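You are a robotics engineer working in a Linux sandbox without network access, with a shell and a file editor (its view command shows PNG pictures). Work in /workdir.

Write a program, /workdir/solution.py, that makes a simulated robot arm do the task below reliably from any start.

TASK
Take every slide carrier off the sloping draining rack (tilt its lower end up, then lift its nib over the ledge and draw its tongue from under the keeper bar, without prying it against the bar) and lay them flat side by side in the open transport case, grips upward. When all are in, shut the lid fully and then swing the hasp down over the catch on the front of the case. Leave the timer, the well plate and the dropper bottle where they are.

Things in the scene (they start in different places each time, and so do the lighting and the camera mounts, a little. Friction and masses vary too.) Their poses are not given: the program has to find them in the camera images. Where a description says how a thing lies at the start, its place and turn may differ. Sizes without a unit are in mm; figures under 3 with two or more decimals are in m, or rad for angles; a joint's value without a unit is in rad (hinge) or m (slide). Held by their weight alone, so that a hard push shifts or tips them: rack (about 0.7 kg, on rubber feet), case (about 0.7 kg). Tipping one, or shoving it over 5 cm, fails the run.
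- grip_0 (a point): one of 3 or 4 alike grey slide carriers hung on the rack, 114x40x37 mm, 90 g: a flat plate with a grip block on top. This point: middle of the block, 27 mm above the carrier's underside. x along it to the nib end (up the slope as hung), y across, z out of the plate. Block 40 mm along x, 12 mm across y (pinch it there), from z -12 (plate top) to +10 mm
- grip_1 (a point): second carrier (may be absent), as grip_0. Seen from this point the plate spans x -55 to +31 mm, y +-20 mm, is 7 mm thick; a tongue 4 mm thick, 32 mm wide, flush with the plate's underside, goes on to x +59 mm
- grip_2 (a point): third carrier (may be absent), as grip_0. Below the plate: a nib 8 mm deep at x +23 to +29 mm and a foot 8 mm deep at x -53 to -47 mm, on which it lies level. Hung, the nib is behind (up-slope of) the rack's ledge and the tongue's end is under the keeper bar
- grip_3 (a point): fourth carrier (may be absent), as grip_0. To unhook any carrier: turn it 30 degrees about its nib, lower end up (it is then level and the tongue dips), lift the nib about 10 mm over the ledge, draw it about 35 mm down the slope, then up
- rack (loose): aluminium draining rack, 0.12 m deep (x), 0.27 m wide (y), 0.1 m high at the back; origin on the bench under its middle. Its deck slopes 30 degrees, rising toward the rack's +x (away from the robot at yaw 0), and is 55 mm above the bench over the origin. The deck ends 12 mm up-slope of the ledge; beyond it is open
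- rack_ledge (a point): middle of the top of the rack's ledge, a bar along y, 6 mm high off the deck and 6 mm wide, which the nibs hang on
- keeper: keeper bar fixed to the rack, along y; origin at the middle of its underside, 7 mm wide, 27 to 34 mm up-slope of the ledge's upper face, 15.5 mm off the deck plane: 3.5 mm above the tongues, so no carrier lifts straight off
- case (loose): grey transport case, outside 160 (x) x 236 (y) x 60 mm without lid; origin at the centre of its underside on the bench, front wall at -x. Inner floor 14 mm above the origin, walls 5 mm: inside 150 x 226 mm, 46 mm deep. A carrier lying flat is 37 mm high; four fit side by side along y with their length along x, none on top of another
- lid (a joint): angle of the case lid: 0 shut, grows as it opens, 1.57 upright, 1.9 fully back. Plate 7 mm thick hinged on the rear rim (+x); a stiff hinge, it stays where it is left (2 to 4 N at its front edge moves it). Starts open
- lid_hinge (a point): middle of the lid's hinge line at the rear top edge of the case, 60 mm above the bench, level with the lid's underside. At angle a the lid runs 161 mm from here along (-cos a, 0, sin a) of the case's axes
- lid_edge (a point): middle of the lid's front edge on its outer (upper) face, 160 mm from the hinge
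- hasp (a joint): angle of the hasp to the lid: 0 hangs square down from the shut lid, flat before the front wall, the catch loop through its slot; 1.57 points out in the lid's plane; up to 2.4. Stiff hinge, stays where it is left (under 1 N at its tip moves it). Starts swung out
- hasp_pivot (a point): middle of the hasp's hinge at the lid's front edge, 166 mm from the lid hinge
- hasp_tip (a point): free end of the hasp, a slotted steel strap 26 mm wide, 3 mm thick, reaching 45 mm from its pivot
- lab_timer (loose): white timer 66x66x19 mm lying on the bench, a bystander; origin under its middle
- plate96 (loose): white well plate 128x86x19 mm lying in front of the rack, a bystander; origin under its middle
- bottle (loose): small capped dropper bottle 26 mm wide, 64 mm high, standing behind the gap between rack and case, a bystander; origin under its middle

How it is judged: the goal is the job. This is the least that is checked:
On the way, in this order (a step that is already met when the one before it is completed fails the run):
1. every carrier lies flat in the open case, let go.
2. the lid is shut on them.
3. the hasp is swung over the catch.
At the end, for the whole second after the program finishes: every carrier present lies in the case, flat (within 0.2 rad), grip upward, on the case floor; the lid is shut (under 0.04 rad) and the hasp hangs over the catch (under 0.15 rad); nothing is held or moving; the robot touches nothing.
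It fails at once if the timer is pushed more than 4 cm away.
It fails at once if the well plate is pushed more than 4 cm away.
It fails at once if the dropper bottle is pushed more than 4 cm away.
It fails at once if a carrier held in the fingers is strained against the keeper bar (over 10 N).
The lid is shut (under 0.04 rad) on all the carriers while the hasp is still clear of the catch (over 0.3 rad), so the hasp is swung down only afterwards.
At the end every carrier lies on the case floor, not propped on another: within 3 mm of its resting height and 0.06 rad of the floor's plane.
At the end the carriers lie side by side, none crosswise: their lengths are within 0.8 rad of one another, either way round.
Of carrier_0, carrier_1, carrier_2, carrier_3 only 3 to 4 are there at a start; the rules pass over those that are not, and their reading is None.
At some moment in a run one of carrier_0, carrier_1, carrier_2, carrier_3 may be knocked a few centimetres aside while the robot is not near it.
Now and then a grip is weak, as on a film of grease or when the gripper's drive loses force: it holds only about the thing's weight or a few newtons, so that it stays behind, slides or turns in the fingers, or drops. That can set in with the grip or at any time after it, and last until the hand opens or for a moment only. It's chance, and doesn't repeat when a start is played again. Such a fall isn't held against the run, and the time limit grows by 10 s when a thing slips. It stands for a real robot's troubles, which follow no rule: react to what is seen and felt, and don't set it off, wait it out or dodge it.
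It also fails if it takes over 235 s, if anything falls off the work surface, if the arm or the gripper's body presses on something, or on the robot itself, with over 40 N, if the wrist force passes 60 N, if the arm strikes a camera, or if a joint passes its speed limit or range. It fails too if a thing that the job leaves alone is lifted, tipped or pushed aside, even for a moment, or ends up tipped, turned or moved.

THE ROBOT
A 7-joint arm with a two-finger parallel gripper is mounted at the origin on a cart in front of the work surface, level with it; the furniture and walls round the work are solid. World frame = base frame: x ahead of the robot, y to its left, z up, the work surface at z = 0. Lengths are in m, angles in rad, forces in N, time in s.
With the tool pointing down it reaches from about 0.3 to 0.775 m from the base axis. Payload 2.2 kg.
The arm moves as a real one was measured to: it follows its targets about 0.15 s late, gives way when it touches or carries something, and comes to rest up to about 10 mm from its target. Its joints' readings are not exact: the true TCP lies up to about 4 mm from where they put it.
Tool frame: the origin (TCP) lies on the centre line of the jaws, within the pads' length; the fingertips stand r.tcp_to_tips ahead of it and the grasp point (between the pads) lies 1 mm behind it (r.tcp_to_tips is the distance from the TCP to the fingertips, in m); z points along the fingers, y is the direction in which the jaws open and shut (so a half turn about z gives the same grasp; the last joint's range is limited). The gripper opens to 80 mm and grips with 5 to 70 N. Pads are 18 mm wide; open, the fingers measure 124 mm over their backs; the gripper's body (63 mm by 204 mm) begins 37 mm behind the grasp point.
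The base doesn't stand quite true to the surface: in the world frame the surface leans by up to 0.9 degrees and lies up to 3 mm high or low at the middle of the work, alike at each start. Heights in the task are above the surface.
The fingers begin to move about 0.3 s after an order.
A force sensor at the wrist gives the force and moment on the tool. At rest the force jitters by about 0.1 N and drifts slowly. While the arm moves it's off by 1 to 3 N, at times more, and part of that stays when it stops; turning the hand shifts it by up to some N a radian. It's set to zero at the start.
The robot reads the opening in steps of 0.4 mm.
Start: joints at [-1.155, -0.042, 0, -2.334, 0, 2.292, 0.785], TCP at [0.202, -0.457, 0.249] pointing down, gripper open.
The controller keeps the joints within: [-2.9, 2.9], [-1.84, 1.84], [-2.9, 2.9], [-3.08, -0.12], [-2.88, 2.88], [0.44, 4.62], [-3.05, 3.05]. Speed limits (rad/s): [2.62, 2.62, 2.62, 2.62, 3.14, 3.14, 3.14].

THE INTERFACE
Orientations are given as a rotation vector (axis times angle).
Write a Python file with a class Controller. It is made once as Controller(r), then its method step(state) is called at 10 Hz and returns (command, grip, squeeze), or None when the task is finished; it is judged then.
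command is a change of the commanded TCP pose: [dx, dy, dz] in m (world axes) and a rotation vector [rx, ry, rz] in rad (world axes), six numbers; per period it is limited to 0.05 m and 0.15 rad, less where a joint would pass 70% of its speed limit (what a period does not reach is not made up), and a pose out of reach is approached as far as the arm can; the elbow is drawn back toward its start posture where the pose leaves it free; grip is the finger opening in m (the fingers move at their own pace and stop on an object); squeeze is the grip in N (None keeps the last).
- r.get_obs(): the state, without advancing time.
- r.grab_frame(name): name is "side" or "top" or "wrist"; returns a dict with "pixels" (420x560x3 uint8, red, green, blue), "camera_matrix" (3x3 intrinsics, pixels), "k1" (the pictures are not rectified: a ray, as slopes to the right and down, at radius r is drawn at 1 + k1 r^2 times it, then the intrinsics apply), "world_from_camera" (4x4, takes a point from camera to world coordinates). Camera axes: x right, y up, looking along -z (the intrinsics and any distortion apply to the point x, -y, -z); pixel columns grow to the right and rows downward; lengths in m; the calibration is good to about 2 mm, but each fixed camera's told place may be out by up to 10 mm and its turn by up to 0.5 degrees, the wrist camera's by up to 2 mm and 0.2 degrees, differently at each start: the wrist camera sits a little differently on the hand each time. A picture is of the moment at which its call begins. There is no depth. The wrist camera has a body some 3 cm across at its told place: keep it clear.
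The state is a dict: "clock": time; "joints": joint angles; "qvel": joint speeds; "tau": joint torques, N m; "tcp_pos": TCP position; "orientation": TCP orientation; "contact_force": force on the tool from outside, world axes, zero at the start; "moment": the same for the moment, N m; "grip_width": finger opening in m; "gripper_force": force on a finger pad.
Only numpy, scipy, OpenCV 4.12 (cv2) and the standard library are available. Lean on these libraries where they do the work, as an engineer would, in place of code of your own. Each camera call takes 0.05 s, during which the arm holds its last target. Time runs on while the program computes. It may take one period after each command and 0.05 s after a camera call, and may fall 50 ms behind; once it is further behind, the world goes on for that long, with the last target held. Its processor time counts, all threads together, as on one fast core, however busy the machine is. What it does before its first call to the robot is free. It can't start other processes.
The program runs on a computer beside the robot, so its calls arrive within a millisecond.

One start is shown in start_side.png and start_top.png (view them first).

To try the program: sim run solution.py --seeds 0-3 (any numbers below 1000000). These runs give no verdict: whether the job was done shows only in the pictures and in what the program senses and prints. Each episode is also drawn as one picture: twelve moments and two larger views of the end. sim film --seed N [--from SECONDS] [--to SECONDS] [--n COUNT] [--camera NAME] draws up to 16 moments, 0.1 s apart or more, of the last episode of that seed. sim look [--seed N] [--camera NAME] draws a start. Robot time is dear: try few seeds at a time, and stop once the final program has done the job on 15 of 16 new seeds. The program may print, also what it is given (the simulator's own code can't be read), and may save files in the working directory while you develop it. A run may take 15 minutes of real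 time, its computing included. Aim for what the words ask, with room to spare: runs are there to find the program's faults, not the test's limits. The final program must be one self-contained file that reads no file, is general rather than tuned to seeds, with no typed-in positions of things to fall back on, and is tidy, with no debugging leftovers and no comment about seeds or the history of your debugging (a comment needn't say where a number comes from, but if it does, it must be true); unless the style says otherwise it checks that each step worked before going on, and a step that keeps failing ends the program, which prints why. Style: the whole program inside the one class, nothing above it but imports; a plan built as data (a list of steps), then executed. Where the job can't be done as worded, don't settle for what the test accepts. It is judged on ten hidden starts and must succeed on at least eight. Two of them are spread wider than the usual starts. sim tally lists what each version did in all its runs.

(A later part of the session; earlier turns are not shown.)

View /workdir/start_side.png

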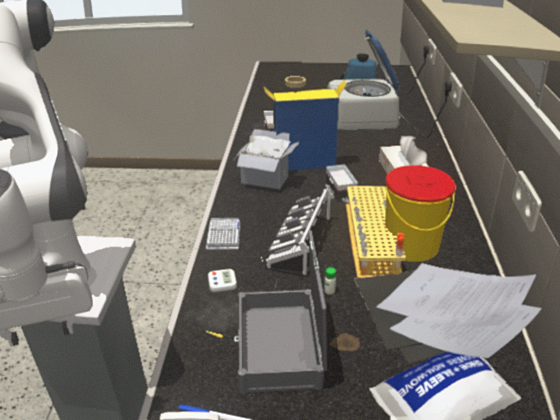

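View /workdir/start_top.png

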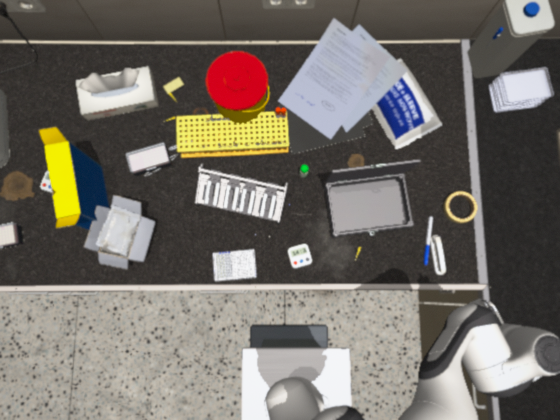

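```bash
cd /workdir && wc -l solution.py && sed -n 1,520p solution.py
```

```bash
cd /workdir && sed -n '521,$p' solution.py; cat dev/wrap.py dev/ed.py
```

```text
1011 solution.py
from functools import partial
from itertools import combinations, product
from types import SimpleNamespace

import cv2
import numpy as np
from scipy.ndimage import maximum_filter, uniform_filter1d
from scipy.optimize import least_squares
from scipy.spatial.transform import Rotation, Slerp


class Controller:
    """Moves the slide carriers from the rack into the case, then shuts the lid and the hasp.

    Things are found by fitting models of their edges to the pictures. Poses are 4x4 matrices.
    Sizes in the shape models are written in mm, all else is in m, rad, N and s. Every action is a
    generator that yields one command per period and raises Fault when one of its checks fails.
    """

    class Fault(Exception):
        """A step did not work."""

    PERIOD = 0.1
    SLOPE = np.pi / 6
    SQUEEZE = 30.0
    JAWS = 0.030            # opening with which a grip block is approached
    CARRY_Z = 0.155         # height at which a held carrier clears the rack
    HIGH_Z = 0.32           # height at which the fingertips clear the open lid and its hasp
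    REST_Z = 0.041          # height of the grip point of a carrier lying in the case
    HALF_INSIDE = 0.113     # half the case's inner width
    HEEL = np.array([0.029, 0, -0.027])     # edge of a carrier's nib about which it is tilted
    SEEN = 0.78             # edge score from which a carrier's fit is believed
    LINKS = ((0, 0, 0.333), (-1, 0, 0), (1, 0, 0.316), (1, 0.0825, 0), (-1, -0.0825, 0.384),
             (1, 0, 0), (1, 0.088, 0))      # the arm: twist in quarter turns, length, offset
    LEVERS = np.array([1, 1, 1, 0.1, 0.1, 0.1])     # weights that make one length of a pose error
    JOINT_SPEEDS = np.array([2.62] * 4 + [3.14] * 3)
    STICTION = np.array([2, 4, 2, 4, 4, 6, 5]) / 1000   # error a joint needs before it moves

    def __init__(self, r):
        self.r = r
        self.build_models()
        self.state = r.get_obs()
        self.target = self.tcp()        # the pose commanded so far
        self.wanted = [self.tcp()] * 3  # the latest poses asked for, newest last
        self.trim = np.zeros(6)         # offset of the command that cancels the arm's sag
        self.opening, self.squeeze = 0.08, self.SQUEEZE
        self.held = None                # pose of the held carrier in the tool frame
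        self.rack = self.case = None
        self.lid = np.pi / 2
        self.count = 0
        self.hung, self.inside = [], []  # poses of the carriers on the rack and in the case
        self.hook = None                # deck axes at the nib of the held carrier, as it hung
        self.last_seen = None           # where the carrier last handled was
        plan = [
            ("find the rack and the case", self.locate, 2),
            ("measure the case", self.measure_case, 2),
            ("count the carriers", self.count_carriers, 2),
            *[(f"stow carrier {n}", partial(self.stow, n), 5) for n in (1, 2, 3, 4)],
            ("confirm that all are in the case", self.confirm, 4),
            ("turn the lid down", self.turn_lid, 3),
            ("press the lid shut", self.press_lid, 3),
            ("swing the hasp down", self.swing_hasp, 3),
        ]
        self.commands = self.execute(plan)

    def step(self, state):
        self.state = state
        command = next(self.commands, None)
        return None if command is None else (command, self.opening, self.squeeze)

    def execute(self, plan):
        """Runs the steps in order, trying each up to its number of times."""
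        for name, action, tries in plan:
            for attempt in range(1, tries + 1):
                try:
                    yield from action()
                    self.say(f"{name}: done")
                    break
                except self.Fault as fault:
                    self.say(f"{name}: try {attempt} failed: {fault}")
            else:
                self.say(f"stopping: could not {name}")
                return

    def say(self, text):
        print(f"[{self.state['clock']:5.1f} s] {text}")

    # ---------------------------------------------------------------- geometry

    @staticmethod
    def pose(x=0.0, y=0.0, z=0.0, rx=0.0, ry=0.0, rz=0.0):
        """Pose from a position and a rotation vector."""
        matrix = np.eye(4)
        matrix[:3, :3] = cv2.Rodrigues(np.array([rx, ry, rz], float))[0]
        matrix[:3, 3] = x, y, z
        return matrix

    @staticmethod
    def apply(pose, points):
        return np.asarray(points) @ pose[:3, :3].T + pose[:3, 3]

    @staticmethod
    def within(frame, pose):
        """The pose as seen from the frame."""
        return np.linalg.solve(frame, pose)

    @staticmethod
    def change(start, end):
        """Translation and rotation vector, in world axes, that take one pose to another."""
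        turn = Rotation.from_matrix(end[:3, :3] @ start[:3, :3].T)
        return np.r_[end[:3, 3] - start[:3, 3], turn.as_rotvec()]

    def shifted(self, pose, change):
        """The pose after a change given in world axes."""
        moved = self.pose(0, 0, 0, *change[3:]) @ pose if len(change) > 3 else pose.copy()
        moved[:3, 3] = pose[:3, 3] + change[:3]
        return moved

    @staticmethod
    def yaw(pose):
        return np.arctan2(pose[1, 0], pose[0, 0])

    @staticmethod
    def lean(pose):
        return np.arccos(np.clip(pose[2, 2], -1, 1))

    def hand(self, frame, x=0.0, y=0.0, z=0.0, yaw=0.0, tilt=0.0):
        """Tool pose in a frame: fingers down, swung by tilt toward +x; the camera on the -x side."""
        return frame @ self.pose(x, y, z, rz=yaw) @ self.pose(ry=np.pi - tilt)

    def deck(self):
        """Frame of the rack's deck: x up the slope, z out of it."""
        return self.rack @ self.pose(z=0.055, ry=-self.SLOPE)

    def lid_frame(self, angle):
        """Frame at the hinge, in the case's frame; the lid runs along its -x, outer face up."""
        return self.pose(0.08, 0, 0.06, ry=angle)

    def hasp_frame(self, angle):
        """Frame at the hasp's pivot, in the lid's frame; the strap runs along its -x, outer face up."""
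        return self.pose(-0.166, 0, 0.0035, ry=angle - np.pi / 2)

    # ---------------------------------------------------------------- shape models

    @staticmethod
    def line(start, end, pitch, signed=True):
        """Edge samples, one per row: point, direction, and whether the left side is the brighter."""
        start, end = np.array(start, float), np.array(end, float)
        length = np.linalg.norm(end - start)
        n = max(2, round(length / pitch))
        points = start + np.outer((np.arange(n) + 0.5) / n, end - start)
        return np.c_[points / 1000, np.tile(np.r_[(end - start) / length, signed], (n, 1))]

    def rectangle(self, x0, x1, y0, y1, z, pitch, inside="bright", sides=(0, 1, 2, 3)):
        """Edge samples of a rectangle's sides, numbered -y, +x, +y, -x; inside: bright, dark or any."""
        corners = [(x0, y0, z), (x1, y0, z), (x1, y1, z), (x0, y1, z), (x0, y0, z)]
        order = -1 if inside == "dark" else 1
        return np.vstack([self.line(*corners[i:i + 2][::order], pitch, inside != "any") for i in sides])

    @staticmethod
    def box(x0, x1, y0, y1, z0, z1):
        return np.array([[x0, y0, z0], [x1, y1, z1]]) / 1000

    def moved(self, pose, edges):
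        return np.c_[self.apply(pose, edges[:, :3]), edges[:, 3:6] @ pose[:3, :3].T, edges[:, 6]]

    def build_models(self):
        """Edges and solids of the things. Marks not in the task's text were measured in pictures."""
        rect, box, model = self.rectangle, self.box, SimpleNamespace
        block, plate = box(-20, 20, -6, 6, -12, 10), box(-55, 31, -20, 20, -19, -12)
        self.carrier_solids = [block, plate, box(31, 59, -16, 16, -19, -15)]
        self.strips = model(solids=[block], edges=np.vstack(
            [rect(-48.5, 24.5, y - 5, y + 5, -12, 4, sides=(0, 2)) for y in (-13.1, 13.1)]
            + [rect(-48.5, 24.5, y - 4, y + 4, -12, 0.8, sides=(1, 3)) for y in (-13.1, 13.1)]))
        self.tongue = model(solids=[block, plate], edges=np.vstack(
            [rect(35, 59, -16, 16, -15, 2, "any", (0, 1, 2)), rect(-20, 20, -6, 6, 10, 2, "any", (1, 3))]))
        self.carrier_feet = np.array(
            [(x, y, z) for x, z in ((-55, -19), (-53, -27), (29, -27), (59, -19)) for y in (-20, 20)]) / 1000

        deck = self.pose(z=0.055, ry=-self.SLOPE)
        outline = [rect(-59.5, 35, -134, 134, 0, 6, sides=(3,)), rect(-59.5, 35, -134, 134, 4, 3, sides=(0, 2)),
                   rect(50, 57, -130, 130, 22, 6, sides=(1,))]
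        details = [rect(-59.5, 35, -128, 128, 0, 8, sides=(1,)), rect(50, 57, -130, 130, 22, 8, sides=(3,))]
        self.rack_outline = model(solids=[], edges=self.moved(deck, np.vstack(outline)))
        self.deck_model = model(solids=[], edges=np.vstack(outline + details))
        self.deck_solids = [box(-62, 35, -134, 134, -30, 4), box(50, 57, -134, 134, 15, 22),
                            box(35, 60, -140, -128, -30, 24), box(35, 60, 128, 140, -30, 24)]

        rim = [rect(-80, 80, -108, 108, 60, 5, sides=(1, 3)), rect(-70, 70, -118, 118, 60, 5, sides=(0, 2))]
        inner = [rect(-75, 75, -100, 100, 60, 5, "dark", (1,)), rect(-65, 65, -113, 113, 60, 5, "dark", (0, 2))]
        self.case_outline = model(solids=[], edges=np.vstack(rim))
        self.case_model = model(solids=[], edges=np.vstack(rim + inner))
        self.walls = [box(-80, -75, -118, 118, 0, 60), box(75, 80, -118, 118, 0, 60),
                      box(-80, 80, -118, -113, 0, 60), box(-80, 80, 113, 118, 0, 60)]
        self.lid_solid = box(-162, 2, -120, 120, 0, 7)
        self.lid_inner = model(solids=[], edges=rect(-162, -20, -120, 120, 0, 4, "any", (0, 2, 3)))
        self.lid_outer = model(solids=[], edges=rect(-162, 2, -120, 120, 7, 5))
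        self.hasp_model = model(solids=[], edges=rect(-45, -14, -13, 13, 1.5, 2, sides=(0, 2, 3)))

        self.hand_hull = np.array(
            [(x, y, z) for x in (-32, 32) for y in (-102, 102) for z in (-38, -105)]
            + [(x, y, z) for x in (-50, 50) for y in (-35, 35) for z in (-110, -260)]
            + [(x, y, 20) for x in (-60, 60) for y in (-20, 20)] + [(103, 19, -84)]) / 1000
        self.hand_skin = np.array(
            [*product(np.linspace(-32, 32, 9), np.linspace(-102, 102, 27), (-38, -70, -105)),
             *product((-50, 0, 50), (-50, 0, 50), (-110, -160, -210)), *product((70, 100), (4, 34), (-69, -99)),
             *[(x, side * (19 - 0.4 * (z - 8)), z) for x in (-9, 9) for side in (-1, 1) for z in range(8, -38, -4)]]) / 1000

    def finger_solids(self, width):
        gap = width * 500
        return [self.box(-11, 11, *sorted((side * gap, side * (gap + thick))), -45, z)
                for side in (-1, 1) for thick, z in ((12, 9), (17, -2), (24, -12))]

    # ---------------------------------------------------------------- vision

    def snap(self, name="wrist"):
        """Takes a picture, prepared for edge fitting, and notes what the hand hides in it."""
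        self.state = self.r.get_obs()
        frame, tool = self.r.grab_frame(name), self.tcp()
        grey = cv2.cvtColor(frame["pixels"], cv2.COLOR_RGB2GRAY).astype(np.float32)
        grey += 25 + 1.5 * np.maximum(0, grey - 205)    # damps noise in the dark, stretches glare
        grey = cv2.GaussianBlur(grey, (0, 0), 0.8)
        level = cv2.blur(cv2.dilate(grey, np.ones((9, 9))), (5, 5))
        return SimpleNamespace(
            image=np.log(grey), slopes=self.slopes(grey) / level[..., None], matrix=frame["camera_matrix"], k1=frame["k1"],
            eye=frame["world_from_camera"][:3, 3], inverse=np.linalg.inv(frame["world_from_camera"]),
            tool=tool, screens=[(tool, solid) for solid in self.finger_solids(self.state["grip_width"])])

    @staticmethod
    def slopes(image):
        return np.dstack([cv2.Sobel(image, cv2.CV_32F, dx, 1 - dx, scale=1 / 8) for dx in (1, 0)])

    def project(self, view, points):
        local = self.apply(view.inverse, points)
        rays = local[..., :2] * (1, -1) / np.maximum(-local[..., 2:], 1e-3)
        rays = rays * (1 + view.k1 * np.minimum((rays ** 2).sum(-1, keepdims=True), 1.2))
        return rays @ view.matrix[:2, :2].T + view.matrix[:2, 2]

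    @staticmethod
    def sample(image, pixels):
        return cv2.remap(image, pixels.astype(np.float32), None, cv2.INTER_LINEAR,
                         borderMode=cv2.BORDER_REPLICATE)

    def hidden(self, eye, points, screens):
        """Which points lie behind one of the screens, each a pose and a box."""
        mask = np.zeros(len(points), bool)
        for pose, solid in screens:
            inverse = np.linalg.inv(pose)
            start = self.apply(inverse, eye)
            crossings = (solid[:, None] - start) / (self.apply(inverse, points) - start + 1e-12)
            enter, leave = crossings.min(0).max(1), crossings.max(0).min(1)
            mask |= (enter < leave) & (enter < 0.99) & (leave > 0)
        return mask

    def trace(self, view, model, pose):
        """The model's edge samples in sight: their indices, pixels, and normals to the brighter side."""
        edges = self.moved(pose, model.edges)
        pixels = self.project(view, edges[:, :3])
        along = self.project(view, edges[:, :3] + 1e-3 * edges[:, 3:6]) - pixels
        normals = along[:, ::-1] * (1, -1) / (np.linalg.norm(along, axis=1, keepdims=True) + 1e-9)
        shown = ((pixels > 3) & (pixels < np.array(view.image.shape[::-1]) - 4)).all(1)
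        shown &= ~self.hidden(view.eye, edges[:, :3], view.screens + [(pose, s) for s in model.solids])
        return np.flatnonzero(shown), pixels[shown], normals[shown]

    def profile(self, view, model, trace, offsets):
        """Contrast across each edge sample at the given offsets in pixels, and the full slope there."""
        index, pixels, normals = trace
        slopes = self.sample(view.slopes, pixels[:, None] + offsets[:, None] * normals[:, None])
        across = (slopes * normals[:, None]).sum(-1)
        return np.where(model.edges[index, 6:] > 0, across, abs(across)), np.linalg.norm(slopes, axis=-1)

    def paleness(self, view, trace, offsets):
        """Weights near 1 where an edge leads onto the palest surface, lower where a paler one follows."""
        _, pixels, normals = trace
        beyond = np.r_[offsets + 1.5, offsets[-1] + np.arange(2, 6)]
        levels = self.sample(view.image, pixels[:, None] + beyond[:, None] * normals[:, None])
        palest = np.maximum.accumulate(levels[:, ::-1], axis=1)[:, ::-1]
        return np.exp(-8 * np.maximum(0, palest - levels - 0.08))[:, :len(offsets)]

    def score(self, views, model, pose, least=0.35):
        """How well the pictures bear out the model's edges, up to 1; low if too few are in sight."""
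        marks = [np.zeros(0)]
        for view in views:
            trace = self.trace(view, model, pose)
            if len(trace[0]):
                across, slope = self.profile(view, model, trace, np.array([-0.7, 0.0, 0.7]))
                marks.append(((across / np.hypot(slope, 0.015)) ** 3).max(1))
        marks = np.concatenate(marks)
        return marks.sum() / max(len(marks), least * len(model.edges))

    def fit(self, views, model, guess, spread, reaches=(6, 3, 2)):
        """Pulls the model's pose onto the nearest edges; spread: how far each coordinate may be off."""
        spread, shift = np.array(spread), np.zeros(6)

        def misfit(trial):
            pose = guess @ self.pose(*trial * spread)
            gaps = np.concatenate([((self.project(view, self.apply(pose, points)) - found) * normals).sum(1)
                                   for view, points, found, normals in matches])
            return np.r_[gaps / (1 + (gaps / (0.3 * reach)) ** 2) ** 0.4, trial]

        for reach in reaches:
            offsets, matches = np.arange(-reach, reach + 0.1, 0.25), []
            for view in views:
                index, pixels, normals = trace = self.trace(view, model, guess @ self.pose(*shift * spread))
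                if len(index):
                    across, slope = self.profile(view, model, trace, offsets)
                    strength = np.where(across > 0.8 * slope, across, 0) * (1 - 0.4 * (offsets / reach) ** 2)
                    good = strength.max(1) > 0.012
                    strength *= self.paleness(view, trace, offsets)
                    found = pixels + offsets[strength.argmax(1), None] * normals
                    matches.append((view, model.edges[index[good], :3], found[good], normals[good]))
            if matches:
                shift = least_squares(misfit, shift, method="lm", xtol=1e-3, ftol=1e-3, max_nfev=40).x
        pose = guess @ self.pose(*shift * spread)
        return self.score(views, model, pose), pose

    def search(self, view, model, frame, half, yaws, cell, limit, least=0.3):
        """Best placings of a model slid and turned in the frame's xy plane: a list of poses."""
        axes, level = [np.arange(-h, h, cell) for h in half], model.edges[:, 2].mean()
        points = np.dstack([*np.meshgrid(*axes), np.full((len(axes[1]), len(axes[0])), level)])
        eye = self.apply(np.linalg.inv(frame), view.eye)
        pixels = self.project(view, self.apply(frame, points))
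        slopes = self.slopes(cv2.GaussianBlur(self.sample(view.image, pixels), (0, 0), 0.8))
        slopes /= np.hypot(np.linalg.norm(slopes, axis=-1, keepdims=True), 0.04)
        slopes[((pixels < 0) | (pixels >= view.image.shape[::-1])).any(-1)] = 0
        scores = []
        for yaw in yaws:
            edges = self.moved(self.pose(rz=yaw), model.edges)
            rays = edges[:, :3] - eye
            cells = np.rint((eye + rays * (level - eye[2]) / rays[:, 2:])[:, :2] / cell).astype(int)
            radius = abs(cells).max()
            column, row = cells.T + radius
            kernel = np.zeros((2 * radius + 1, 2 * radius + 1, 2), np.float32)
            np.add.at(kernel, (row, column), edges[:, [4, 3]] * (-1, 1) / len(edges))
            scores.append(sum(cv2.filter2D(slopes[..., i], -1, kernel[..., i], borderType=cv2.BORDER_CONSTANT)
                              for i in (0, 1)))
        best, turn = np.max(scores, 0), np.argmax(scores, 0)
        peaks = np.argwhere((best == maximum_filter(best, int(0.02 / cell))) & (best > least))
        peaks = sorted(peaks, key=lambda peak: -best[tuple(peak)])[:limit]
        return [frame @ self.pose(axes[0][j], axes[1][i], rz=yaws[turn[i, j]]) for i, j in peaks]

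    def refit(self, view, model, guess, name):
        """Measures the rack, the case or the lid near a rough pose."""
        starts = self.search(view, model, guess, (0.14, 0.18), np.arange(-0.12, 0.13, 0.02), 0.002, 3, 0.15)
        level = [self.shifted(guess, (*(start - guess)[:2, 3], 0, 0, 0, self.yaw(start) - self.yaw(guess)))
                 for start in starts]
        score, pose = self.best_fit([view], model, [guess] + level, (0.01, 0.01, 0.01, 0.01, 0.005, 0.05), (12, 6, 3, 2))
        if score < 0.55:
            raise self.Fault(f"the {name} is not where it was seen")
        return pose

    def best_fit(self, views, model, starts, spread, reaches, enough=1.0):
        """The best of the fits from several starts; stops at the first that scores enough."""
        best = 0.0, None
        for start in starts:
            best = max(best, self.fit(views, model, start, spread, reaches), key=lambda fit: fit[0])
            if best[0] > enough:
                break
        return best

    def find_carriers(self, view, frame, half, yaws, known):
        """Poses of the carriers that lie roughly in the frame's xy plane, some perhaps known already.

        The facing strips of two neighbours look like a carrier too, so of all the fits the set is
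        taken that explains most without overlapping.
        """
        found = []
        for n, start in enumerate(known + self.search(view, self.strips, frame, half, yaws, 0.002, 10, 0.3)):
            if all(np.linalg.norm(self.middle(start) - self.middle(pose)) > 0.008 for _, pose in found):
                score, pose = self.fit_lying(view, frame, start)
                if score > self.SEEN:
                    found.append((score - 0.7 + 0.05 * (n < len(known)), pose))
        sets = [chosen for n in range(5) for chosen in combinations(found, n)
                if not any(self.overlap(a[1], b[1]) for a, b in combinations(chosen, 2))]
        return [pose for _, pose in max(sets, key=lambda chosen: sum(worth for worth, _ in chosen))]

    def fit_lying(self, view, frame, start):
        """Fits a carrier in the frame's xy plane, and lets it out of the plane if that fits no worse."""
        local = self.within(frame, start)
        starts = [frame @ self.pose(*local[:2, 3], rz=self.yaw(local)) @ self.pose(x) for x in (0, 0.008, -0.008)]
        flat = self.best_fit([view], self.strips, starts, (0.01, 0.01, 5e-4, 0.004, 0.004, 0.15), (6, 3, 2), 0.88)
        if flat[0] < 0.45:
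            return flat
        free = self.fit([view], self.strips, flat[1], (0.01, 0.01, 0.01, 0.15, 0.15, 0.15), (4, 2, 2))
        doubt = 0.02 if self.lean(self.within(frame, free[1])) > 0.07 else -0.01
        return free if free[0] > flat[0] + doubt else flat

    def find_stray(self, views, spot):
        """A carrier not yet accounted for that lies face up near the spot, at any height and slant."""
        known, tried, best = self.hung + self.inside, [], (self.SEEN + 0.06, None)
        for z in (0.035, 0.07):
            frame = self.pose(*spot, z)
            for start in self.search(views[0], self.strips, frame, (0.17, 0.2), np.arange(-1.6, 1.6, 0.08), 0.002, 12):
                pixel = self.project(views[0], self.middle(start))
                if all(np.linalg.norm(pixel - other) > 8
                       for other in tried + [self.project(views[0], self.middle(c)) for c in known]):
                    tried.append(pixel)
                    score, pose = self.fit_slanted(views, start)
                    if score > best[0] and not any(
                            self.overlap(c, pose) and abs(self.within(c, pose)[2, 3]) < 0.008 for c in known):
                        best = score, pose
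                if best[0] > 0.91:
                    return best[1]
        return best[1]

    def fit_slanted(self, views, start):
        """Fits a carrier whose slant and distance are unknown, and settles which end is its tongue."""
        loose, centre = (0.02, 0.02, 0.03, 0.4, 0.4, 0.2), self.pose(-0.012, 0, -0.012)
        fits = []
        for x, roll, pitch in ((0, 0, 0), (0.007, 0, 0), (-0.007, 0, 0), (0, 0, 0.5), (0, 0, -0.5), (0, 0.5, 0), (0, -0.5, 0)):
            slanted = start @ centre @ self.pose(x, rx=roll, ry=pitch) @ np.linalg.inv(centre)
            fits.append(self.fit(views[:1], self.strips, slanted, loose, (9, 5, 2)))
            if fits[0][0] < 0.4:
                break
        ways = [way for score, pose in sorted(fits, key=lambda fit: -fit[0])[:3] if score > 0.7
                for way in (pose, self.reversed(pose))]
        score, pose = self.best_fit(views, self.strips, ways, loose, (10, 5, 2), 0.91)
        if score < self.SEEN:
            return 0.0, None
        pose = self.tongue_forward(views, pose)
        return self.score(views, self.strips, pose, 1.1), pose

    def reversed(self, carrier):
        """The pose of a carrier with the same strips but its tongue at the other end."""
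        return carrier @ self.pose(-0.024, rz=np.pi)

    def tongue_forward(self, views, carrier, margin=0.0):
        """The carrier's pose, reversed if the pictures favour that by more than the margin."""
        other = self.reversed(carrier)
        gain = self.score(views, self.tongue, other, 0.7) - self.score(views, self.tongue, carrier, 0.7)
        return other if gain > margin else carrier

    def middle(self, carrier):
        """The point between a carrier's two pale strips, the same whichever way round it lies."""
        return self.apply(carrier, (-0.012, 0, -0.012))

    def overlap(self, first, second):
        """Whether two poses are too near for both to be carriers lying side by side."""
        offset = first[:3, :3].T @ (self.middle(second) - self.middle(first))
        return abs(offset[0]) < 0.07 and abs(offset[1]) < 0.034

    def hinge_angle(self, views, model, frame_at, angles):
        """The angle at which a hinged part fits the pictures best, and its score."""
        scores = [self.score(views, model, frame_at(angle)) for angle in angles]
        return angles[np.argmax(scores)], max(scores)

    # ---------------------------------------------------------------- motion

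    def tcp(self):
        return self.pose(*self.state["tcp_pos"], *self.state["orientation"])

    def force(self):
        return np.array(self.state["contact_force"])

    def jacobian(self):
        frame, frames = np.eye(4), []
        for (twist, length, offset), angle in zip(self.LINKS, self.state["joints"]):
            frame = frame @ self.pose(rx=twist * np.pi / 2) @ self.pose(length, 0, offset, rz=angle)
            frames.append(frame)
        axes, origins = np.array(frames)[:, :3, 2], np.array(frames)[:, :3, 3]
        return np.c_[np.cross(axes, self.state["tcp_pos"] - origins), axes].T

    def tick(self, pose, gain=0.25):
        """One period toward the pose. Joint friction is fed forward and the remaining error integrated."""
        tcp, jacobian = self.tcp(), self.jacobian()
        inverse = np.linalg.pinv(jacobian)
        haste = np.linalg.norm(self.change(self.wanted[0], pose) * self.LEVERS) / 0.012
        self.trim += gain / (1 + haste ** 2) * self.change(tcp, self.wanted[-2])
        self.wanted = self.wanted[1:] + [pose]
        nudge = jacobian @ (self.STICTION * np.tanh(inverse @ self.change(tcp, pose) / 0.003))
        command = self.change(self.target, self.shifted(pose, self.trim + nudge))
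        command /= max(1, np.linalg.norm(command[:3]) / 0.05, np.linalg.norm(command[3:]) / 0.15,
                       max(abs(inverse @ command) / (0.55 * self.JOINT_SPEEDS * self.PERIOD)))
        self.target = self.shifted(self.target, command)
        yield command
        if self.held is not None and self.state["grip_width"] < 0.006:
            self.held, self.last_seen = None, self.tcp()
            raise self.Fault("the carrier slipped out of the fingers")

    def pause(self, seconds, gain=0.0):
        for _ in range(round(seconds / self.PERIOD)):
            yield from self.tick(self.wanted[-1], gain)

    def relax(self):
        """Takes the pose the arm has reached as the one wanted, so that it stops pressing."""
        self.wanted = [self.tcp()] * 3
        yield from self.pause(0.3)

    def timed(self, waypoints, speed, spin, ease=4):
        """One pose per period from the present one through the waypoints, smoothed over ease periods."""
        poses = np.array([self.wanted[-1], *waypoints])
        legs = np.array([self.change(a, b) for a, b in zip(poses, poses[1:])])
        durations = np.maximum(np.linalg.norm(legs[:, :3], axis=1) / speed, np.linalg.norm(legs[:, 3:], axis=1) / spin)
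        knots = np.r_[0, np.cumsum(durations + 1e-4)]
        times = np.pad(np.linspace(0, knots[-1], int(knots[-1] / self.PERIOD) + 2), ease // 2, "edge")
        turns = Slerp(knots, Rotation.from_matrix(poses[:, :3, :3]))(times).as_matrix().reshape(-1, 9)
        places = np.transpose([np.interp(times, knots, poses[:, i, 3]) for i in range(3)])
        rows = uniform_filter1d(np.c_[places, turns], ease, axis=0, mode="nearest")[2:]
        return [self.pose(*row[:3], *Rotation.from_matrix(row[3:].reshape(3, 3)).as_rotvec()) for row in rows]

    def move(self, waypoints, speed=0.25, spin=0.9, ease=4, limit=15.0, settle=None, gain=0.25, watch=None):
        """Follows the waypoints, then waits until within settle of the last.

        Faults if the force changes by more than the limit, or if watch, given that change, complains.
        """
        tare = self.force()
        path = self.timed(waypoints, speed, spin, ease)
        for n, pose in enumerate(path + path[-1:] * (15 if settle else 0)):
            if n > len(path) and np.linalg.norm(self.change(self.tcp(), pose) * self.LEVERS) < settle:
                return
            yield from self.tick(pose, gain)
            push = self.force() - tare
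            complaint = f"met {np.linalg.norm(push):.0f} N" if np.linalg.norm(push) > limit else watch and watch(push)
            if complaint:
                yield from self.relax()
                raise self.Fault(complaint)

    def touch(self, goal, push, speed=0.02):
        """Moves straight toward the goal until something pushes back; tells whether anything did."""
        tare, way = self.force(), self.change(self.wanted[-1], goal)[:3]
```

```text
        for pose in self.timed([goal], speed, 0.5) + [goal] * 3:
            yield from self.tick(pose, 0.15)
            if (tare - self.force()) @ way / np.linalg.norm(way) > push:
                yield from self.relax()
                return True
        return False

    def jaws(self, opening, squeeze=SQUEEZE):
        """Orders an opening and waits for the fingers to come to rest."""
        self.opening, self.squeeze = opening, squeeze
        yield from self.pause(0.4)
        for _ in range(20):
            before = self.state["grip_width"]
            yield from self.pause(self.PERIOD)
            if abs(self.state["grip_width"] - before) < 3e-4:
                break

    def clear_of_lid(self, pose):
        """The tool pose, drawn toward the case's front as far as needed to pass the open lid."""
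        if self.lid < 1.2:
            return pose
        x, y, z = self.apply(self.within(self.case, pose), self.hand_hull).T
        room = 0.064 - np.maximum(0, z - 0.06) * max(0, np.cos(self.lid))
        room += np.maximum(0, np.maximum(2 * (abs(y) - 0.14), 20 * (z - 0.28)))
        return self.shifted(pose, -max(0, (x - room).max()) * self.case[:3, 0])

    @staticmethod
    def twist(pose):
        """Turn of the hand from facing radially outward, counted within the last joint's range."""
        side = np.arctan2(pose[0, 1], -pose[1, 1]) - np.arctan2(pose[1, 3], pose[0, 3])
        return (side + 2.0) % (2 * np.pi) - 2.0

    def travel(self, goal, height, settle=0.003):
        """Goes to the goal by way of the given height, round the lid, turning the way the wrist can."""
        start = self.wanted[-1]
        first, last = (self.shifted(p, (0, 0, max(0, height - p[2, 3]))) for p in (start, goal))
        swing = (self.twist(last) - self.twist(first)
                 + np.arctan2(last[1, 3], last[0, 3]) - np.arctan2(first[1, 3], first[0, 3]))
        rest = self.change(first, self.shifted(last, (0, 0, 0, 0, 0, -swing)))
        route = [self.shifted(self.shifted(first, u * rest), (0, 0, 0, 0, 0, u * swing))
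                 for u in np.linspace(0, 1, 12)]
        yield from self.move([first, *map(self.clear_of_lid, route), goal], settle=settle)

    # ---------------------------------------------------------------- looking

    def locate(self):
        """Rough poses of the rack and the case from the top camera."""
        yield from self.pause(self.PERIOD)
        view, bench = self.snap("top"), self.pose(0.55)
        for name, model in (("rack", self.rack_outline), ("case", self.case_outline)):
            starts = self.search(view, model, bench, (0.33, 0.6), np.arange(-0.7, 0.71, 0.04), 0.003, 4, 0.2)
            score, pose = self.best_fit([view], model, starts, (0.01, 0.01, 1e-4, 1e-4, 1e-4, 0.05), (3, 2))
            if score < 0.6:
                raise self.Fault(f"no {name} in the top picture")
            setattr(self, name, pose)

    def easy_yaw(self, frame, y=0.0):
        """The least turn from the frame's x axis that keeps the last joint off its limit."""
        x, y = self.apply(frame, (0, y, 0))[:2]
        return min(0.0, np.arctan2(y, x) + 0.45 - self.yaw(frame))

    def measure_case(self):
        """Measures the case and the angle of its open lid from well above."""
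        yield from self.travel(self.hand(self.case, -0.01, 0.02, self.HIGH_Z, self.easy_yaw(self.case), 0.18),
                               self.HIGH_Z, 0.006)
        view = self.snap()
        self.case = self.refit(view, self.case_model, self.case, "case")
        angle, score = self.hinge_angle([view], self.lid_inner, lambda a: self.case @ self.lid_frame(a),
                                        np.arange(0.7, 2.0, 0.01))
        if score < 0.3:
            raise self.Fault("the open lid is not to be seen")
        self.lid = angle

    def with_unseen(self, view, seen, known, share=0.5):
        """The carriers seen, made up to their former number with known ones of which at most a share is in sight."""
        def in_sight(carrier):
            return len(self.trace(view, self.strips, carrier)[0]) / len(self.strips.edges)

        unseen = [c for c in known if in_sight(c) <= share and not any(self.overlap(c, other) for other in seen)]
        return seen + sorted(unseen, key=in_sight)[:max(0, len(known) - len(seen))]

    def look_at_rack(self, view):
        """Updates the poses of the hung carriers; returns how many carriers the picture shows."""
        deck = self.deck() @ self.pose(z=0.029)
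        seen = self.find_carriers(view, deck, (0.11, 0.16), np.arange(-0.48, 0.49, 0.08), self.hung)
        self.hung = self.with_unseen(view, [carrier for carrier in seen if self.is_hung(carrier)], self.hung)
        return len(seen)

    def is_hung(self, carrier):
        local = self.within(self.deck(), carrier)
        return (-0.004 < local[0, 3] < 0.015 and abs(local[2, 3] - 0.029) < 0.008
                and self.lean(local) < 0.15 and local[0, 0] > 0.8)

    def survey_rack(self):
        yield from self.travel(self.hand(self.rack, -0.01, 0.018, 0.225, tilt=0.15), self.CARRY_Z, 0.006)
        view = self.snap()
        deck = self.refit(view, self.deck_model, self.deck(), "rack")
        self.rack = deck @ np.linalg.inv(self.within(self.rack, self.deck()))
        self.hung, self.last_seen = [], self.rack
        return self.look_at_rack(view)

    def count_carriers(self):
        self.count = yield from self.survey_rack()
        self.say(f"{self.count} carriers on the rack")
        if not 3 <= self.count <= 4:
            raise self.Fault("there should be three or four")

    def look_in_case(self, y=0.0):
        """Goes over the case at y and updates the poses of the carriers in it."""
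        z = self.CARRY_Z + (0.035 if self.held is None else 0.0)
        goal = self.hand(self.case, -0.005, y, z, self.easy_yaw(self.case, y), 0.15)
        yield from self.travel(self.clear_of_lid(goal), self.CARRY_Z, 0.008)
        view = self.snap()
        if self.held is not None:
            self.check_hold(view)
            view.screens += [(view.tool @ self.held, solid) for solid in self.carrier_solids]
        score, pose = self.fit([view], self.case_model, self.case, (0.002, 0.002, 0.001, 0.001, 0.001, 0.01), (4, 2))
        if score > 0.7:
            self.case = pose
        elif self.held is None:
            self.case = self.refit(view, self.case_model, self.case, "case")
        view.screens += [(self.case, wall) for wall in self.walls]
        seen = self.find_carriers(view, self.case @ self.pose(z=self.REST_Z), (0.1, 0.13),
                                  np.arange(-1.6, 1.6, 0.08), self.inside)
        self.inside = self.with_unseen(view, seen, self.inside, 0.3 if self.held is None else 1.0)

    def is_stowed(self, carrier):
        local = self.within(self.case, carrier)
        return (abs(local[0, 3]) < 0.06 and abs(local[1, 3]) < self.HALF_INSIDE and abs(local[1, 0]) < 0.35
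                and abs(local[2, 3] - self.REST_Z) < 0.006 and self.lean(local) < 0.12)

    def stowed(self):
        return sum(map(self.is_stowed, self.inside))

    def check_hold(self, view):
        """Measures the carrier in the fingers; tells whether it is still held as it was."""
        expected = view.tool @ self.held
        starts = [expected @ self.pose(y=y) for y in (0, 0.002, -0.002)]
        starts += [expected @ self.pose(z=z, ry=pitch) for z in (0, -0.008) for pitch in (0.15, -0.15, 0.35, -0.35, 0.55, -0.55)]
        score, pose = self.best_fit([view], self.strips, starts, (0.005, 0.002, 0.005, 0.02, 0.15, 0.02), (12, 6, 3, 2), 0.87)
        if score < self.SEEN:
            return False
        self.held = self.within(view.tool, pose)
        slip = self.change(expected, pose)
        return np.linalg.norm(slip[:3]) < 0.003 and np.linalg.norm(slip[3:]) < 0.1

    # ---------------------------------------------------------------- carriers

    def stow(self, number):
        """Brings the number of carriers lying well in the case up to the given one, if there are so many."""
        while self.stowed() < min(number, self.count):
            if self.held is None:
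                yield from self.pick_next()
            expected = self.stowed() + (self.held is not None)
            if self.held is not None:
                yield from self.lay_in_case()
            yield from self.look_in_case()
            if self.stowed() < expected:
                raise self.Fault(f"only {self.stowed()} carriers lie well in the case")

    def confirm(self):
        """Makes sure that no carrier was overlooked on the rack and that all still lie well in the case."""
        if self.held is None:
            if self.count < 4:
                yield from self.survey_rack()
                self.count = max(self.count, len(self.hung) + len(self.inside))
            yield from self.look_in_case()
        yield from self.stow(self.count)

    def pick_next(self):
        """Picks a carrier that has gone missing, lies badly or is in the way; failing those, a hung one."""
        if len(self.hung) + len(self.inside) < self.count:
            yield from self.retrieve()
        elif self.stowed() < len(self.inside) or len(self.places(self.inside)) < len(self.hung):
            worst = max(range(len(self.inside)), key=lambda i: (
                not self.is_stowed(self.inside[i]), len(self.places(self.inside[:i] + self.inside[i + 1:])),
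                abs(self.within(self.case, self.inside[i])[1, 0])))
            yield from self.pick_stray(self.inside.pop(worst), [])
        else:
            yield from self.take_from_rack()

    def carrying(self, carrier):
        """The tool pose that puts the held carrier at the given pose."""
        return carrier @ np.linalg.inv(self.held)

    def grasp(self, carrier, tool):
        """Comes down along the fingers onto a grip block and pinches it."""
        self.last_seen, opening = carrier, self.opening
        yield from self.move([tool @ self.pose(z=-0.022)], speed=0.1, settle=0.002, limit=10)
        if (yield from self.touch(tool, 3.5, 0.03)):
            short = -self.within(tool, self.tcp())[2, 3]
            if short > 0.006:
                raise self.Fault(f"the hand met something {short * 1000:.0f} mm short of the grip block")
            tool = tool @ self.pose(z=-short - 0.002)
        yield from self.move([tool], speed=0.03, ease=2, settle=0.0015, limit=9)
        yield from self.jaws(0.0)
        self.held = self.squared(self.within(self.tcp(), carrier))
        try:
            self.check_hold(self.snap())
            yield from self.pause(0.3)
            if self.state["grip_width"] > 0.016 or self.state["gripper_force"] < self.SQUEEZE / 3:
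                raise self.Fault("the grip is not firm")
        except self.Fault:
            yield from self.let_go(opening)
            raise

    def squared(self, hold):
        """A carrier's pose in the tool frame once the pads have centred its block and turned it square."""
        way = np.sign(hold[0, 0])
        pitch = np.arctan2(-way * hold[2, 0], way * hold[0, 0])
        return self.pose(hold[0, 3], 0, hold[2, 3], ry=pitch) @ np.diag([way, -way, -1, 1])

    def let_go(self, opening=JAWS):
        self.held = None
        yield from self.jaws(opening)
        yield from self.move([self.wanted[-1] @ self.pose(z=-0.03)], speed=0.06)

    def take_from_rack(self):
        """Picks the hung carrier nearest the case, looking at it afresh from just above."""
        self.opening = self.JAWS
        aim = min(self.hung, key=lambda c: np.linalg.norm(c[:3, 3] - self.case[:3, 3]))
        for _ in range(2):
            y = self.within(self.deck(), aim)[1, 3]
            yield from self.travel(self.hand(self.deck(), 0, y, 0.09), self.CARRY_Z)
            view = self.snap()
            self.look_at_rack(view)
            self.hung.sort(key=lambda c: np.linalg.norm(c[:3, 3] - aim[:3, 3]))
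            aim = self.hung[0] if self.hung else aim
            local = self.within(self.deck(), aim)
            if self.hung and abs(local[1, 3] - y) < 0.02 and self.score([view], self.strips, aim) > self.SEEN:
                break
        else:
            yield from self.survey_rack()
            raise self.Fault("the carrier is no longer where it hung")
        carrier = self.deck() @ self.pose(*local[:3, 3], rz=self.yaw(local))
        yield from self.grasp(carrier, self.hand(carrier, z=0.002))
        self.hung.pop(0)
        yield from self.unhook()

    def stage(self, tilt, lift, draw=0.0):
        """Tool pose for the held carrier off its hook: turned about its nib (1 is level), lifted, drawn out."""
        carrier = self.hook @ self.pose(ry=tilt * self.SLOPE) @ self.pose(*-self.HEEL)
        return self.carrying(self.shifted(carrier, self.rack[:3, :3] @ (-draw, 0, lift)))

    def prying(self, push):
        return push @ self.hook[:3, 2] < -6 and "the tongue bears on the keeper bar"

    def unhook(self):
        """Tilts the held carrier level about its nib, lifts the nib over the ledge and draws it out."""
        self.hook, stage = self.deck(), self.stage
        self.hook[:3, 3] = self.apply(self.tcp() @ self.held, self.HEEL)
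        try:
            for waypoints in ([stage(u, 0.002 + 0.003 * u) for u in np.linspace(0.03, 1, 5)], [stage(1, 0.008)]):
                yield from self.move(waypoints, speed=0.02, spin=0.25, ease=8, limit=14, settle=0.0015, watch=self.prying)
                if not self.check_hold(self.snap()) or self.state["gripper_force"] < self.SQUEEZE / 3:
                    raise self.Fault("the grip is failing on the rack")
            yield from self.move([stage(1, 0.008, 0.018), stage(1, 0.005, 0.035)], speed=0.04, limit=8, watch=self.prying)
        except self.Fault:
            if self.held is not None:
                yield from self.hang_up()
            raise
        yield from self.move([stage(1, 0.02, 0.042), stage(1, 0.045, 0.042)], speed=0.1, limit=8)

    def hang_up(self):
        """Puts the held carrier back on the rack, its nib safely behind the ledge, and lets go."""
        self.check_hold(self.snap())
        nib = self.within(self.hook, self.tcp() @ self.held @ self.pose(*self.HEEL))[:3, 3]
        away = np.linalg.norm(nib) > 0.06
        if away:
            yield from self.travel(self.stage(1, 0.045, 0.042), self.CARRY_Z)
            yield from self.move([self.stage(1, 0.008, 0.035)], speed=0.06, limit=8, settle=0.0015)
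        if away or nib[0] < -0.002:
            yield from self.move([self.stage(1, 0.008, -0.003)], speed=0.03, limit=8, settle=0.0015)
        yield from self.move([self.stage(0, 0.0025, -0.003)], speed=0.02, spin=0.25, ease=8, settle=0.0015, watch=self.prying)
        self.hung.append(self.tcp() @ self.held)
        yield from self.let_go()

    def retrieve(self):
        """Looks for a carrier that was dropped or knocked, and picks it up unless it lies well already."""
        self.opening = 0.06
        if (abs(self.within(self.case, self.last_seen)[:2, 3]) < (0.08, 0.118)).all():
< truncated lines 282-293 >
...        if carrier is not None:
                if self.is_hung(carrier):
                    yield from self.survey_rack()
                    if self.hung:
                        yield from self.take_from_rack()
                elif not self.is_stowed(carrier):
                    yield from self.pick_stray(carrier, views)
                else:
                    self.inside.append(carrier)
                return
        raise self.Fault("a carrier is missing and none is to be seen face up")

    def clearance(self, tool):
        """Least distance of the hand from the bench, the rack, the case and the other carriers."""
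        solids = ([(self.deck(), s) for s in self.deck_solids] + [(self.case, s) for s in self.walls]
                  + [(self.case @ self.lid_frame(self.lid), self.lid_solid)]
                  + [(c, self.carrier_solids[0]) for c in self.hung + self.inside])
        points = self.apply(tool, self.hand_skin)
        gaps = [points[:, 2].min() - 0.005]
        for pose, (low, high) in solids:
            local = self.apply(np.linalg.inv(pose), points)
            gaps.append(np.maximum(low - local, local - high).max(1).min())
        return min(gaps)

    def stray_grasp(self, carrier):
        """The grasp of a stray carrier that has room and is least askew."""
        options = []
        for yaw, tilt, roll, x, z in product((0, np.pi), (0, 0.2, -0.2, 0.4, -0.4), (0, 0.2, -0.2),
                                             (0, 0.011, -0.011), (0.002, 0.008)):
            tool = self.hand(carrier @ self.pose(rx=roll), x, 0, z, yaw, tilt)
            if np.arccos(-tool[2, 2]) < 0.9 and -1.9 < self.twist(tool) < 3.9:
                turn = np.linalg.norm(self.change(self.wanted[-1], tool)[3:])
                options.append((0.005 * abs(tilt) + 0.015 * abs(roll) + 0.1 * abs(x) + 0.3 * z + 0.002 * turn, tool))
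        best, choice = -np.inf, None
        for cost, tool in sorted(options, key=lambda option: option[0]):
            if 0.012 - cost > best:
                room = min(0.006, self.clearance(tool), self.clearance(tool @ self.pose(z=-0.06)))
                best, choice = max((best, choice), (2 * room - cost, tool), key=lambda option: option[0])
        if choice is None:
            raise self.Fault("the stray carrier lies too steeply to be picked")
        return choice

    def pick_stray(self, carrier, views):
        self.opening, self.last_seen, self.hook = 0.024, carrier, None
        yield from self.travel(self.stray_grasp(carrier) @ self.pose(z=-0.06), 0.2)
        view = self.snap()
        score, closer = self.fit([view], self.strips, carrier, (0.005, 0.005, 0.005, 0.05, 0.05, 0.05), (12, 5, 2))
        if score < self.SEEN:
            raise self.Fault("the stray carrier is not as it seemed from afar")
        carrier = self.tongue_forward(views + [view], closer, 0.0 if views else 0.15)
        tool = self.stray_grasp(carrier)
        yield from self.grasp(carrier, tool)
        yield from self.move([self.shifted(tool, -0.02 * tool[:3, 2] + (0, 0, 0.02))], speed=0.05, limit=10)

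    def places(self, carriers):
        """The values of y where more carriers fit beside those given, packed from the case's far side."""
        side, edge, gap = self.near_side(), self.HALF_INSIDE - 0.012, 0.005
        spans = [side * self.apply(self.within(self.case, c), self.carrier_feet)[:, 1] for c in carriers]
        taken = sorted((span.min() - gap, span.max() + gap) for span in spans)
        free = np.reshape([-edge, *np.ravel(taken), edge], (-1, 2))
        return [side * min(y, end - 0.019) for start, end in free for y in np.arange(start + 0.02, end - 0.017, 0.04 + gap)]

    def lay_in_case(self):
        """Lowers the held carrier onto the case's floor, as level as the hand can hold it there."""
        yield from self.look_in_case(*self.places(self.inside)[:1])
        if not self.places(self.inside):
            if self.hook is not None:
                yield from self.hang_up()
            raise self.Fault("there is no room in the case")
        y = self.places(self.inside)[0]
        tilt = np.arcsin(-self.held[0, 2])
        tool = self.hand(np.eye(4), tilt=np.clip(tilt, -0.03, 0.2))
        feet = self.apply(tool @ self.held, self.carrier_feet)
        offset = (-0.004 - (feet[:, 0].min() + feet[:, 0].max()) / 2, y - feet[:, 1].mean(), 0.014 - feet[:, 2].min())
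        rest = self.case @ self.shifted(tool, offset)
        high, near, low = (self.shifted(rest, (0, 0, z)) for z in (0.065, 0.025, -0.01))
        yield from self.move([high], speed=0.12, spin=0.5, settle=0.004)
        yield from self.move([near], speed=0.06, settle=0.0015, limit=8)
        yield from self.touch(low, 2.0)
        height = self.change(rest, self.tcp())[2]
        if height > 0.007:
            yield from self.move([high], speed=0.1)
            raise self.Fault(f"the carrier met something {height * 1000:.0f} mm above the floor")
        self.last_seen = self.tcp() @ self.held
        self.inside.append(self.last_seen)
        yield from self.let_go(0.02)

    # ---------------------------------------------------------------- lid and hasp

    def near_side(self):
        """+1 or -1: the side of the case, along its y, that is nearer the robot."""
        return -np.sign(self.case[:3, 1] @ self.case[:3, 3])

    def beside_hasp(self, point, lean, depth):
        """Tool pose with the jaws across the lid and a point depth behind the fingertips at the point given.

        The point is in the case's frame; lean is the angle of a lid that would lie along the fingers.
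        """
        frame = self.case @ self.pose(*point, ry=lean - np.pi / 2)
        return self.hand(frame, z=self.r.tcp_to_tips - depth, yaw=-self.near_side() * np.pi / 2)

    def lid_pinch(self, angle, lean, radius=0.146):
        point = self.apply(self.lid_frame(angle), (-radius, self.near_side() * 0.062, 0.0035))
        return self.beside_hasp(point, min(angle, lean), 0.015)

    def lid_push(self, angle, gap=0.0):
        point = (-0.14, self.near_side() * 0.062, 0.007 + gap + 0.009 * np.sin(angle))
        return self.beside_hasp(self.apply(self.lid_frame(angle), point), np.pi / 2, 0.0)

    def in_reach(self, tool):
        x, y, z = self.apply(np.linalg.inv(tool), (0, 0, self.LINKS[0][2]))
        return np.hypot(np.hypot(x, y) - self.LINKS[6][1], z + 0.21) < 0.70

    def turn_lid(self):
        """Pinches the lid and turns it well past upright.

        A mere push there would slide the case along the bench; the pinch turns the lid with a couple.
        Where the arm cannot line the fingers up with the lid, they close on it as it comes into line.
        """
        start, end = self.lid, 1.05
        if start < end + 0.15:
            return
        lean = next((a for a in np.arange(start, start - 0.6, -0.05)
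                     if self.in_reach(self.lid_pinch(start, a, 0.195))), start - 0.6)
        self.opening = 0.05
        above = self.lid_pinch(start, lean, 0.195)
        before = self.beside_hasp((-0.05, self.near_side() * 0.062, 0.26), np.pi / 2, 0.0)
        try:
            yield from self.travel(before, 0.26, None)
            yield from self.move([above], speed=0.2, spin=0.5, settle=0.003)
            yield from self.move([self.lid_pinch(start, lean)], speed=0.06, limit=8, settle=0.002)
            yield from self.jaws(0.0, 6.0)
            width = self.state["grip_width"]
            if not 0.004 < width < 0.012 + 0.04 * np.tan(start - lean):
                raise self.Fault(f"the fingers shut to {width * 1000:.0f} mm, not on the lid")

            def follow(_):
                x, _, z = self.apply(np.linalg.inv(self.case @ self.lid_frame(0)), self.apply(self.wanted[-1], (0, 0, -0.007)))
                self.lid = np.arctan2(z, -x) - 0.024
                expected = np.interp(self.lid, (lean, start + 1e-3), (0.007, width))
                self.opening, self.squeeze = max(0.0, expected - 0.003) * (self.lid > lean), 50.0
                return self.state["grip_width"] > expected + 0.007 and "the lid does not turn with the fingers"

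            sweep = [self.lid_pinch(a, lean, 0.143) for a in np.linspace(start, end, 20)]
            yield from self.move(sweep, speed=0.04, spin=0.3, ease=6, limit=25, gain=0.0, watch=follow)
        except self.Fault:
            yield from self.let_go(0.05)
            yield from self.measure_case()
            raise
        self.lid = end
        yield from self.jaws(0.03)
        yield from self.move([self.lid_pinch(end, lean, 0.195)], speed=0.1)

    def look_at_front(self):
        """Measures the lowered lid, and by it the case, from above the front wall; returns the picture."""
        side = self.near_side()
        yield from self.travel(self.beside_hasp((-0.1 - side * 0.019, side * 0.02, 0.27), np.pi / 2 - 0.15, 0.0), 0.2, 0.006)
        view = self.snap()
        lid = self.refit(view, self.lid_outer, self.case @ self.lid_frame(0), "lid")
        _, lid = self.fit([view], self.lid_outer, lid, (0.005, 0.005, 0.002, 0.003, 0.05, 0.02), (10, 5, 2))
        self.lid = np.arcsin(-self.within(self.case, lid)[2, 0])
        self.case = lid @ np.linalg.inv(self.lid_frame(self.lid))
        return view

    def press_lid(self):
        """Pushes the half-lowered lid down with the shut fingertips and presses it home."""
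        self.opening = 0.0
        over = self.lid_push(self.lid, 0.02)
        height = max(over[2, 3] + 0.045, self.wanted[-1][2, 3])
        yield from self.travel(over, height)
        sweep = [self.lid_push(a) for a in np.linspace(max(self.lid, 0.1), 0.1, 12)]
        yield from self.move(sweep, speed=0.06, limit=20, gain=0.1)
        pressed = yield from self.touch(self.lid_push(0, -0.02), 8.0)
        self.lid = 0.0
        yield from self.look_at_front()
        if not pressed or self.lid > 0.03:
            raise self.Fault(f"the lid stands at {self.lid:.2f} rad")

    def hasp_push(self, angle, gap=0.0):
        """Tool pose with the fingertips on the hasp's end, beyond its slot."""
        tilt = np.interp(angle, (0.5, 2.0), (0.5, 0.0))
        radius = np.interp(angle, (0.0, 0.6, 1.4), (0.043, 0.043, 0.034))
        strap = self.lid_frame(0) @ self.hasp_frame(angle)
        point = self.apply(strap, (-radius, 0, 0.0015 + gap + 0.009 * abs(np.cos(angle + tilt))))
        return self.hand(self.case, *point, np.pi, -tilt) @ self.pose(z=-self.r.tcp_to_tips)

    def swing_hasp(self):
        """Sweeps the fingertips through the hasp's whole range and presses it over the catch."""
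        self.opening = 0.007
        sweep = [self.hasp_push(angle) for angle in np.linspace(2.55, 0.25, 20)]
        yield from self.travel(self.shifted(sweep[0], (0, 0, 0.03)), 0.15)
        yield from self.move(sweep, speed=0.035, spin=0.3, limit=12, settle=0.003)
        yield from self.touch(self.hasp_push(0, -0.005), 2.5, 0.012)
        yield from self.move([self.hasp_push(0, 0.025)], speed=0.08)
        view = yield from self.look_at_front()
        lid = self.case @ self.lid_frame(self.lid)
        angle, _ = self.hinge_angle([view], self.hasp_model, lambda a: lid @ self.hasp_frame(a), np.arange(-0.04, 2.5, 0.02))
        if angle > 0.11 or self.lid > 0.03:
            raise self.Fault(f"the hasp stands at {angle:.2f} rad and the lid at {self.lid:.2f} rad")
import numpy as np, pickle, cv2, time, os, importlib.util
np.set_printoptions(precision=3,suppress=True,linewidth=200)
spec=importlib.util.spec_from_file_location('sol','/workdir/solution.py'); sol=importlib.util.module_from_spec(spec); spec.loader.exec_module(sol)
class Tap:
    def __init__(s,r): s.r=r; s.tcp_to_tips=r.tcp_to_tips; s.frames=[]
    def get_obs(s): s.st=s.r.get_obs(); return s.st
    def grab_frame(s,n):
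        f=s.r.grab_frame(n); f['name']=n; f['st']=s.st; s.frames.append(f); return f
class Controller(sol.Controller):
    def __init__(s,r):
        s.log=[]; s.fits=[]; s.notes=[]; super().__init__(Tap(r)); s.saved=0
    def snap(s,n='wrist'):
        v=super().snap(n); v.id=len(s.r.frames)-1; s.r.frames[-1]['know']={k:getattr(s,k) for k in ('rack','case','held','lid')}|{'hung':list(s.hung),'inside':list(s.inside)}; return v
    def fit(s,views,model,*a,**k):
        sc,p=super().fit(views,model,*a,**k)
        s.fits.append(([v.id for v in views],[n for n,m in vars(s).items() if m is model][0],sc,p)); return sc,p
    def hinge_angle(s,views,model,fa,ang):
        a,sc=super().hinge_angle(views,model,fa,ang); n=[n for n,m in vars(s).items() if m is model][0]
        s.fits.append(([v.id for v in views],n,sc,fa(a))); s.say(f'  {n} {a:.2f} score {sc:.2f}'); return a,sc
    def check_hold(s,v):
        o=super().check_hold(v); s.notes.append((s.state['clock'],f'hold {o} {s.held[:3,3]*1e3} {s.held[0,2]:.3f} {s.fits[-1][2]:.2f}')); return o
    def touch(s,*a,**k):
        o=yield from super().touch(*a,**k); s.notes.append((s.state['clock'],f'touch {o} {s.within(s.case,s.tcp()@(s.held if s.held is not None else np.eye(4)))[:3,3]*1e3}')); return o
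    def look_at_front(s):
        c=s.case; v=yield from super().look_at_front(); s.say(f'  lid {s.lid:.3f} case moved {s.change(c,s.case)*1e3}'); return v
    def with_unseen(s,v,seen,known,*a):
        o=super().with_unseen(v,seen,known,*a)
        for c in seen:
            d=min([np.linalg.norm(s.middle(c)-s.middle(k)) for k in known],default=0)
            if d>.006: s.say(f'  carrier moved {d*1e3:.0f} mm at {c[:3,3]} yaw {s.yaw(c):.2f}')
        if len(o)<len(known): s.say(f'  lost sight: {len(known)} -> {len(o)}')
        s.notes.append((s.state['clock'],'seen '+' '.join(str((s.within(s.case if s.is_stowed(c) else s.deck(),c)[:3,3]*1e3).round(1)) for c in o)))
        return o
    def save(s):
        key=int(abs(s.r.frames[0]['world_from_camera'][0,3])*1e7)%10000
        pickle.dump((s.r.frames,s.log,s.fits,s.notes),open(f'/workdir/dev/d/r_{key}.pkl','wb')); return key
    def step(s,st):
        s.log.append((st,s.wanted[-1],s.trim.copy(),s.opening))
        if s.held is not None and st['gripper_force']<15 and st['clock']>getattr(s,'tw',0)+1: s.tw=st['clock']; s.say(f"  weak force {st['gripper_force']:.1f} w {st['grip_width']*1e3:.1f}")
        try: o=super().step(st)
        except Exception:
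            print('key',s.save()); raise
        if o is None or (st['clock']>230 and not s.saved): s.saved=1; print('key',s.save())
        return o
class Ed:
    def __init__(s): s.s=open('/workdir/solution.py').read()
    def rep(s,a,b,n=1):
        assert s.s.count(a)>=1 and (n==0 or s.s.count(a)==n),(s.s.count(a),a); s.s=s.s.replace(a,b)
    def fn(s,name,new):
        i=s.s.index(f'    def {name}(')
        if s.s[:i].endswith('    @staticmethod\n'): i-=len('    @staticmethod\n')
        import re
        m=re.search(r'\n\n    (def |@|# ---)',s.s[i:]); j=i+m.start()+1 if m else len(s.s)
        s.s=s.s[:i]+(new.strip('\n')+'\n' if new else '')+s.s[j+(0 if new else 1):]
    def save(s): open('/workdir/solution.py','w').write(s.s)
```

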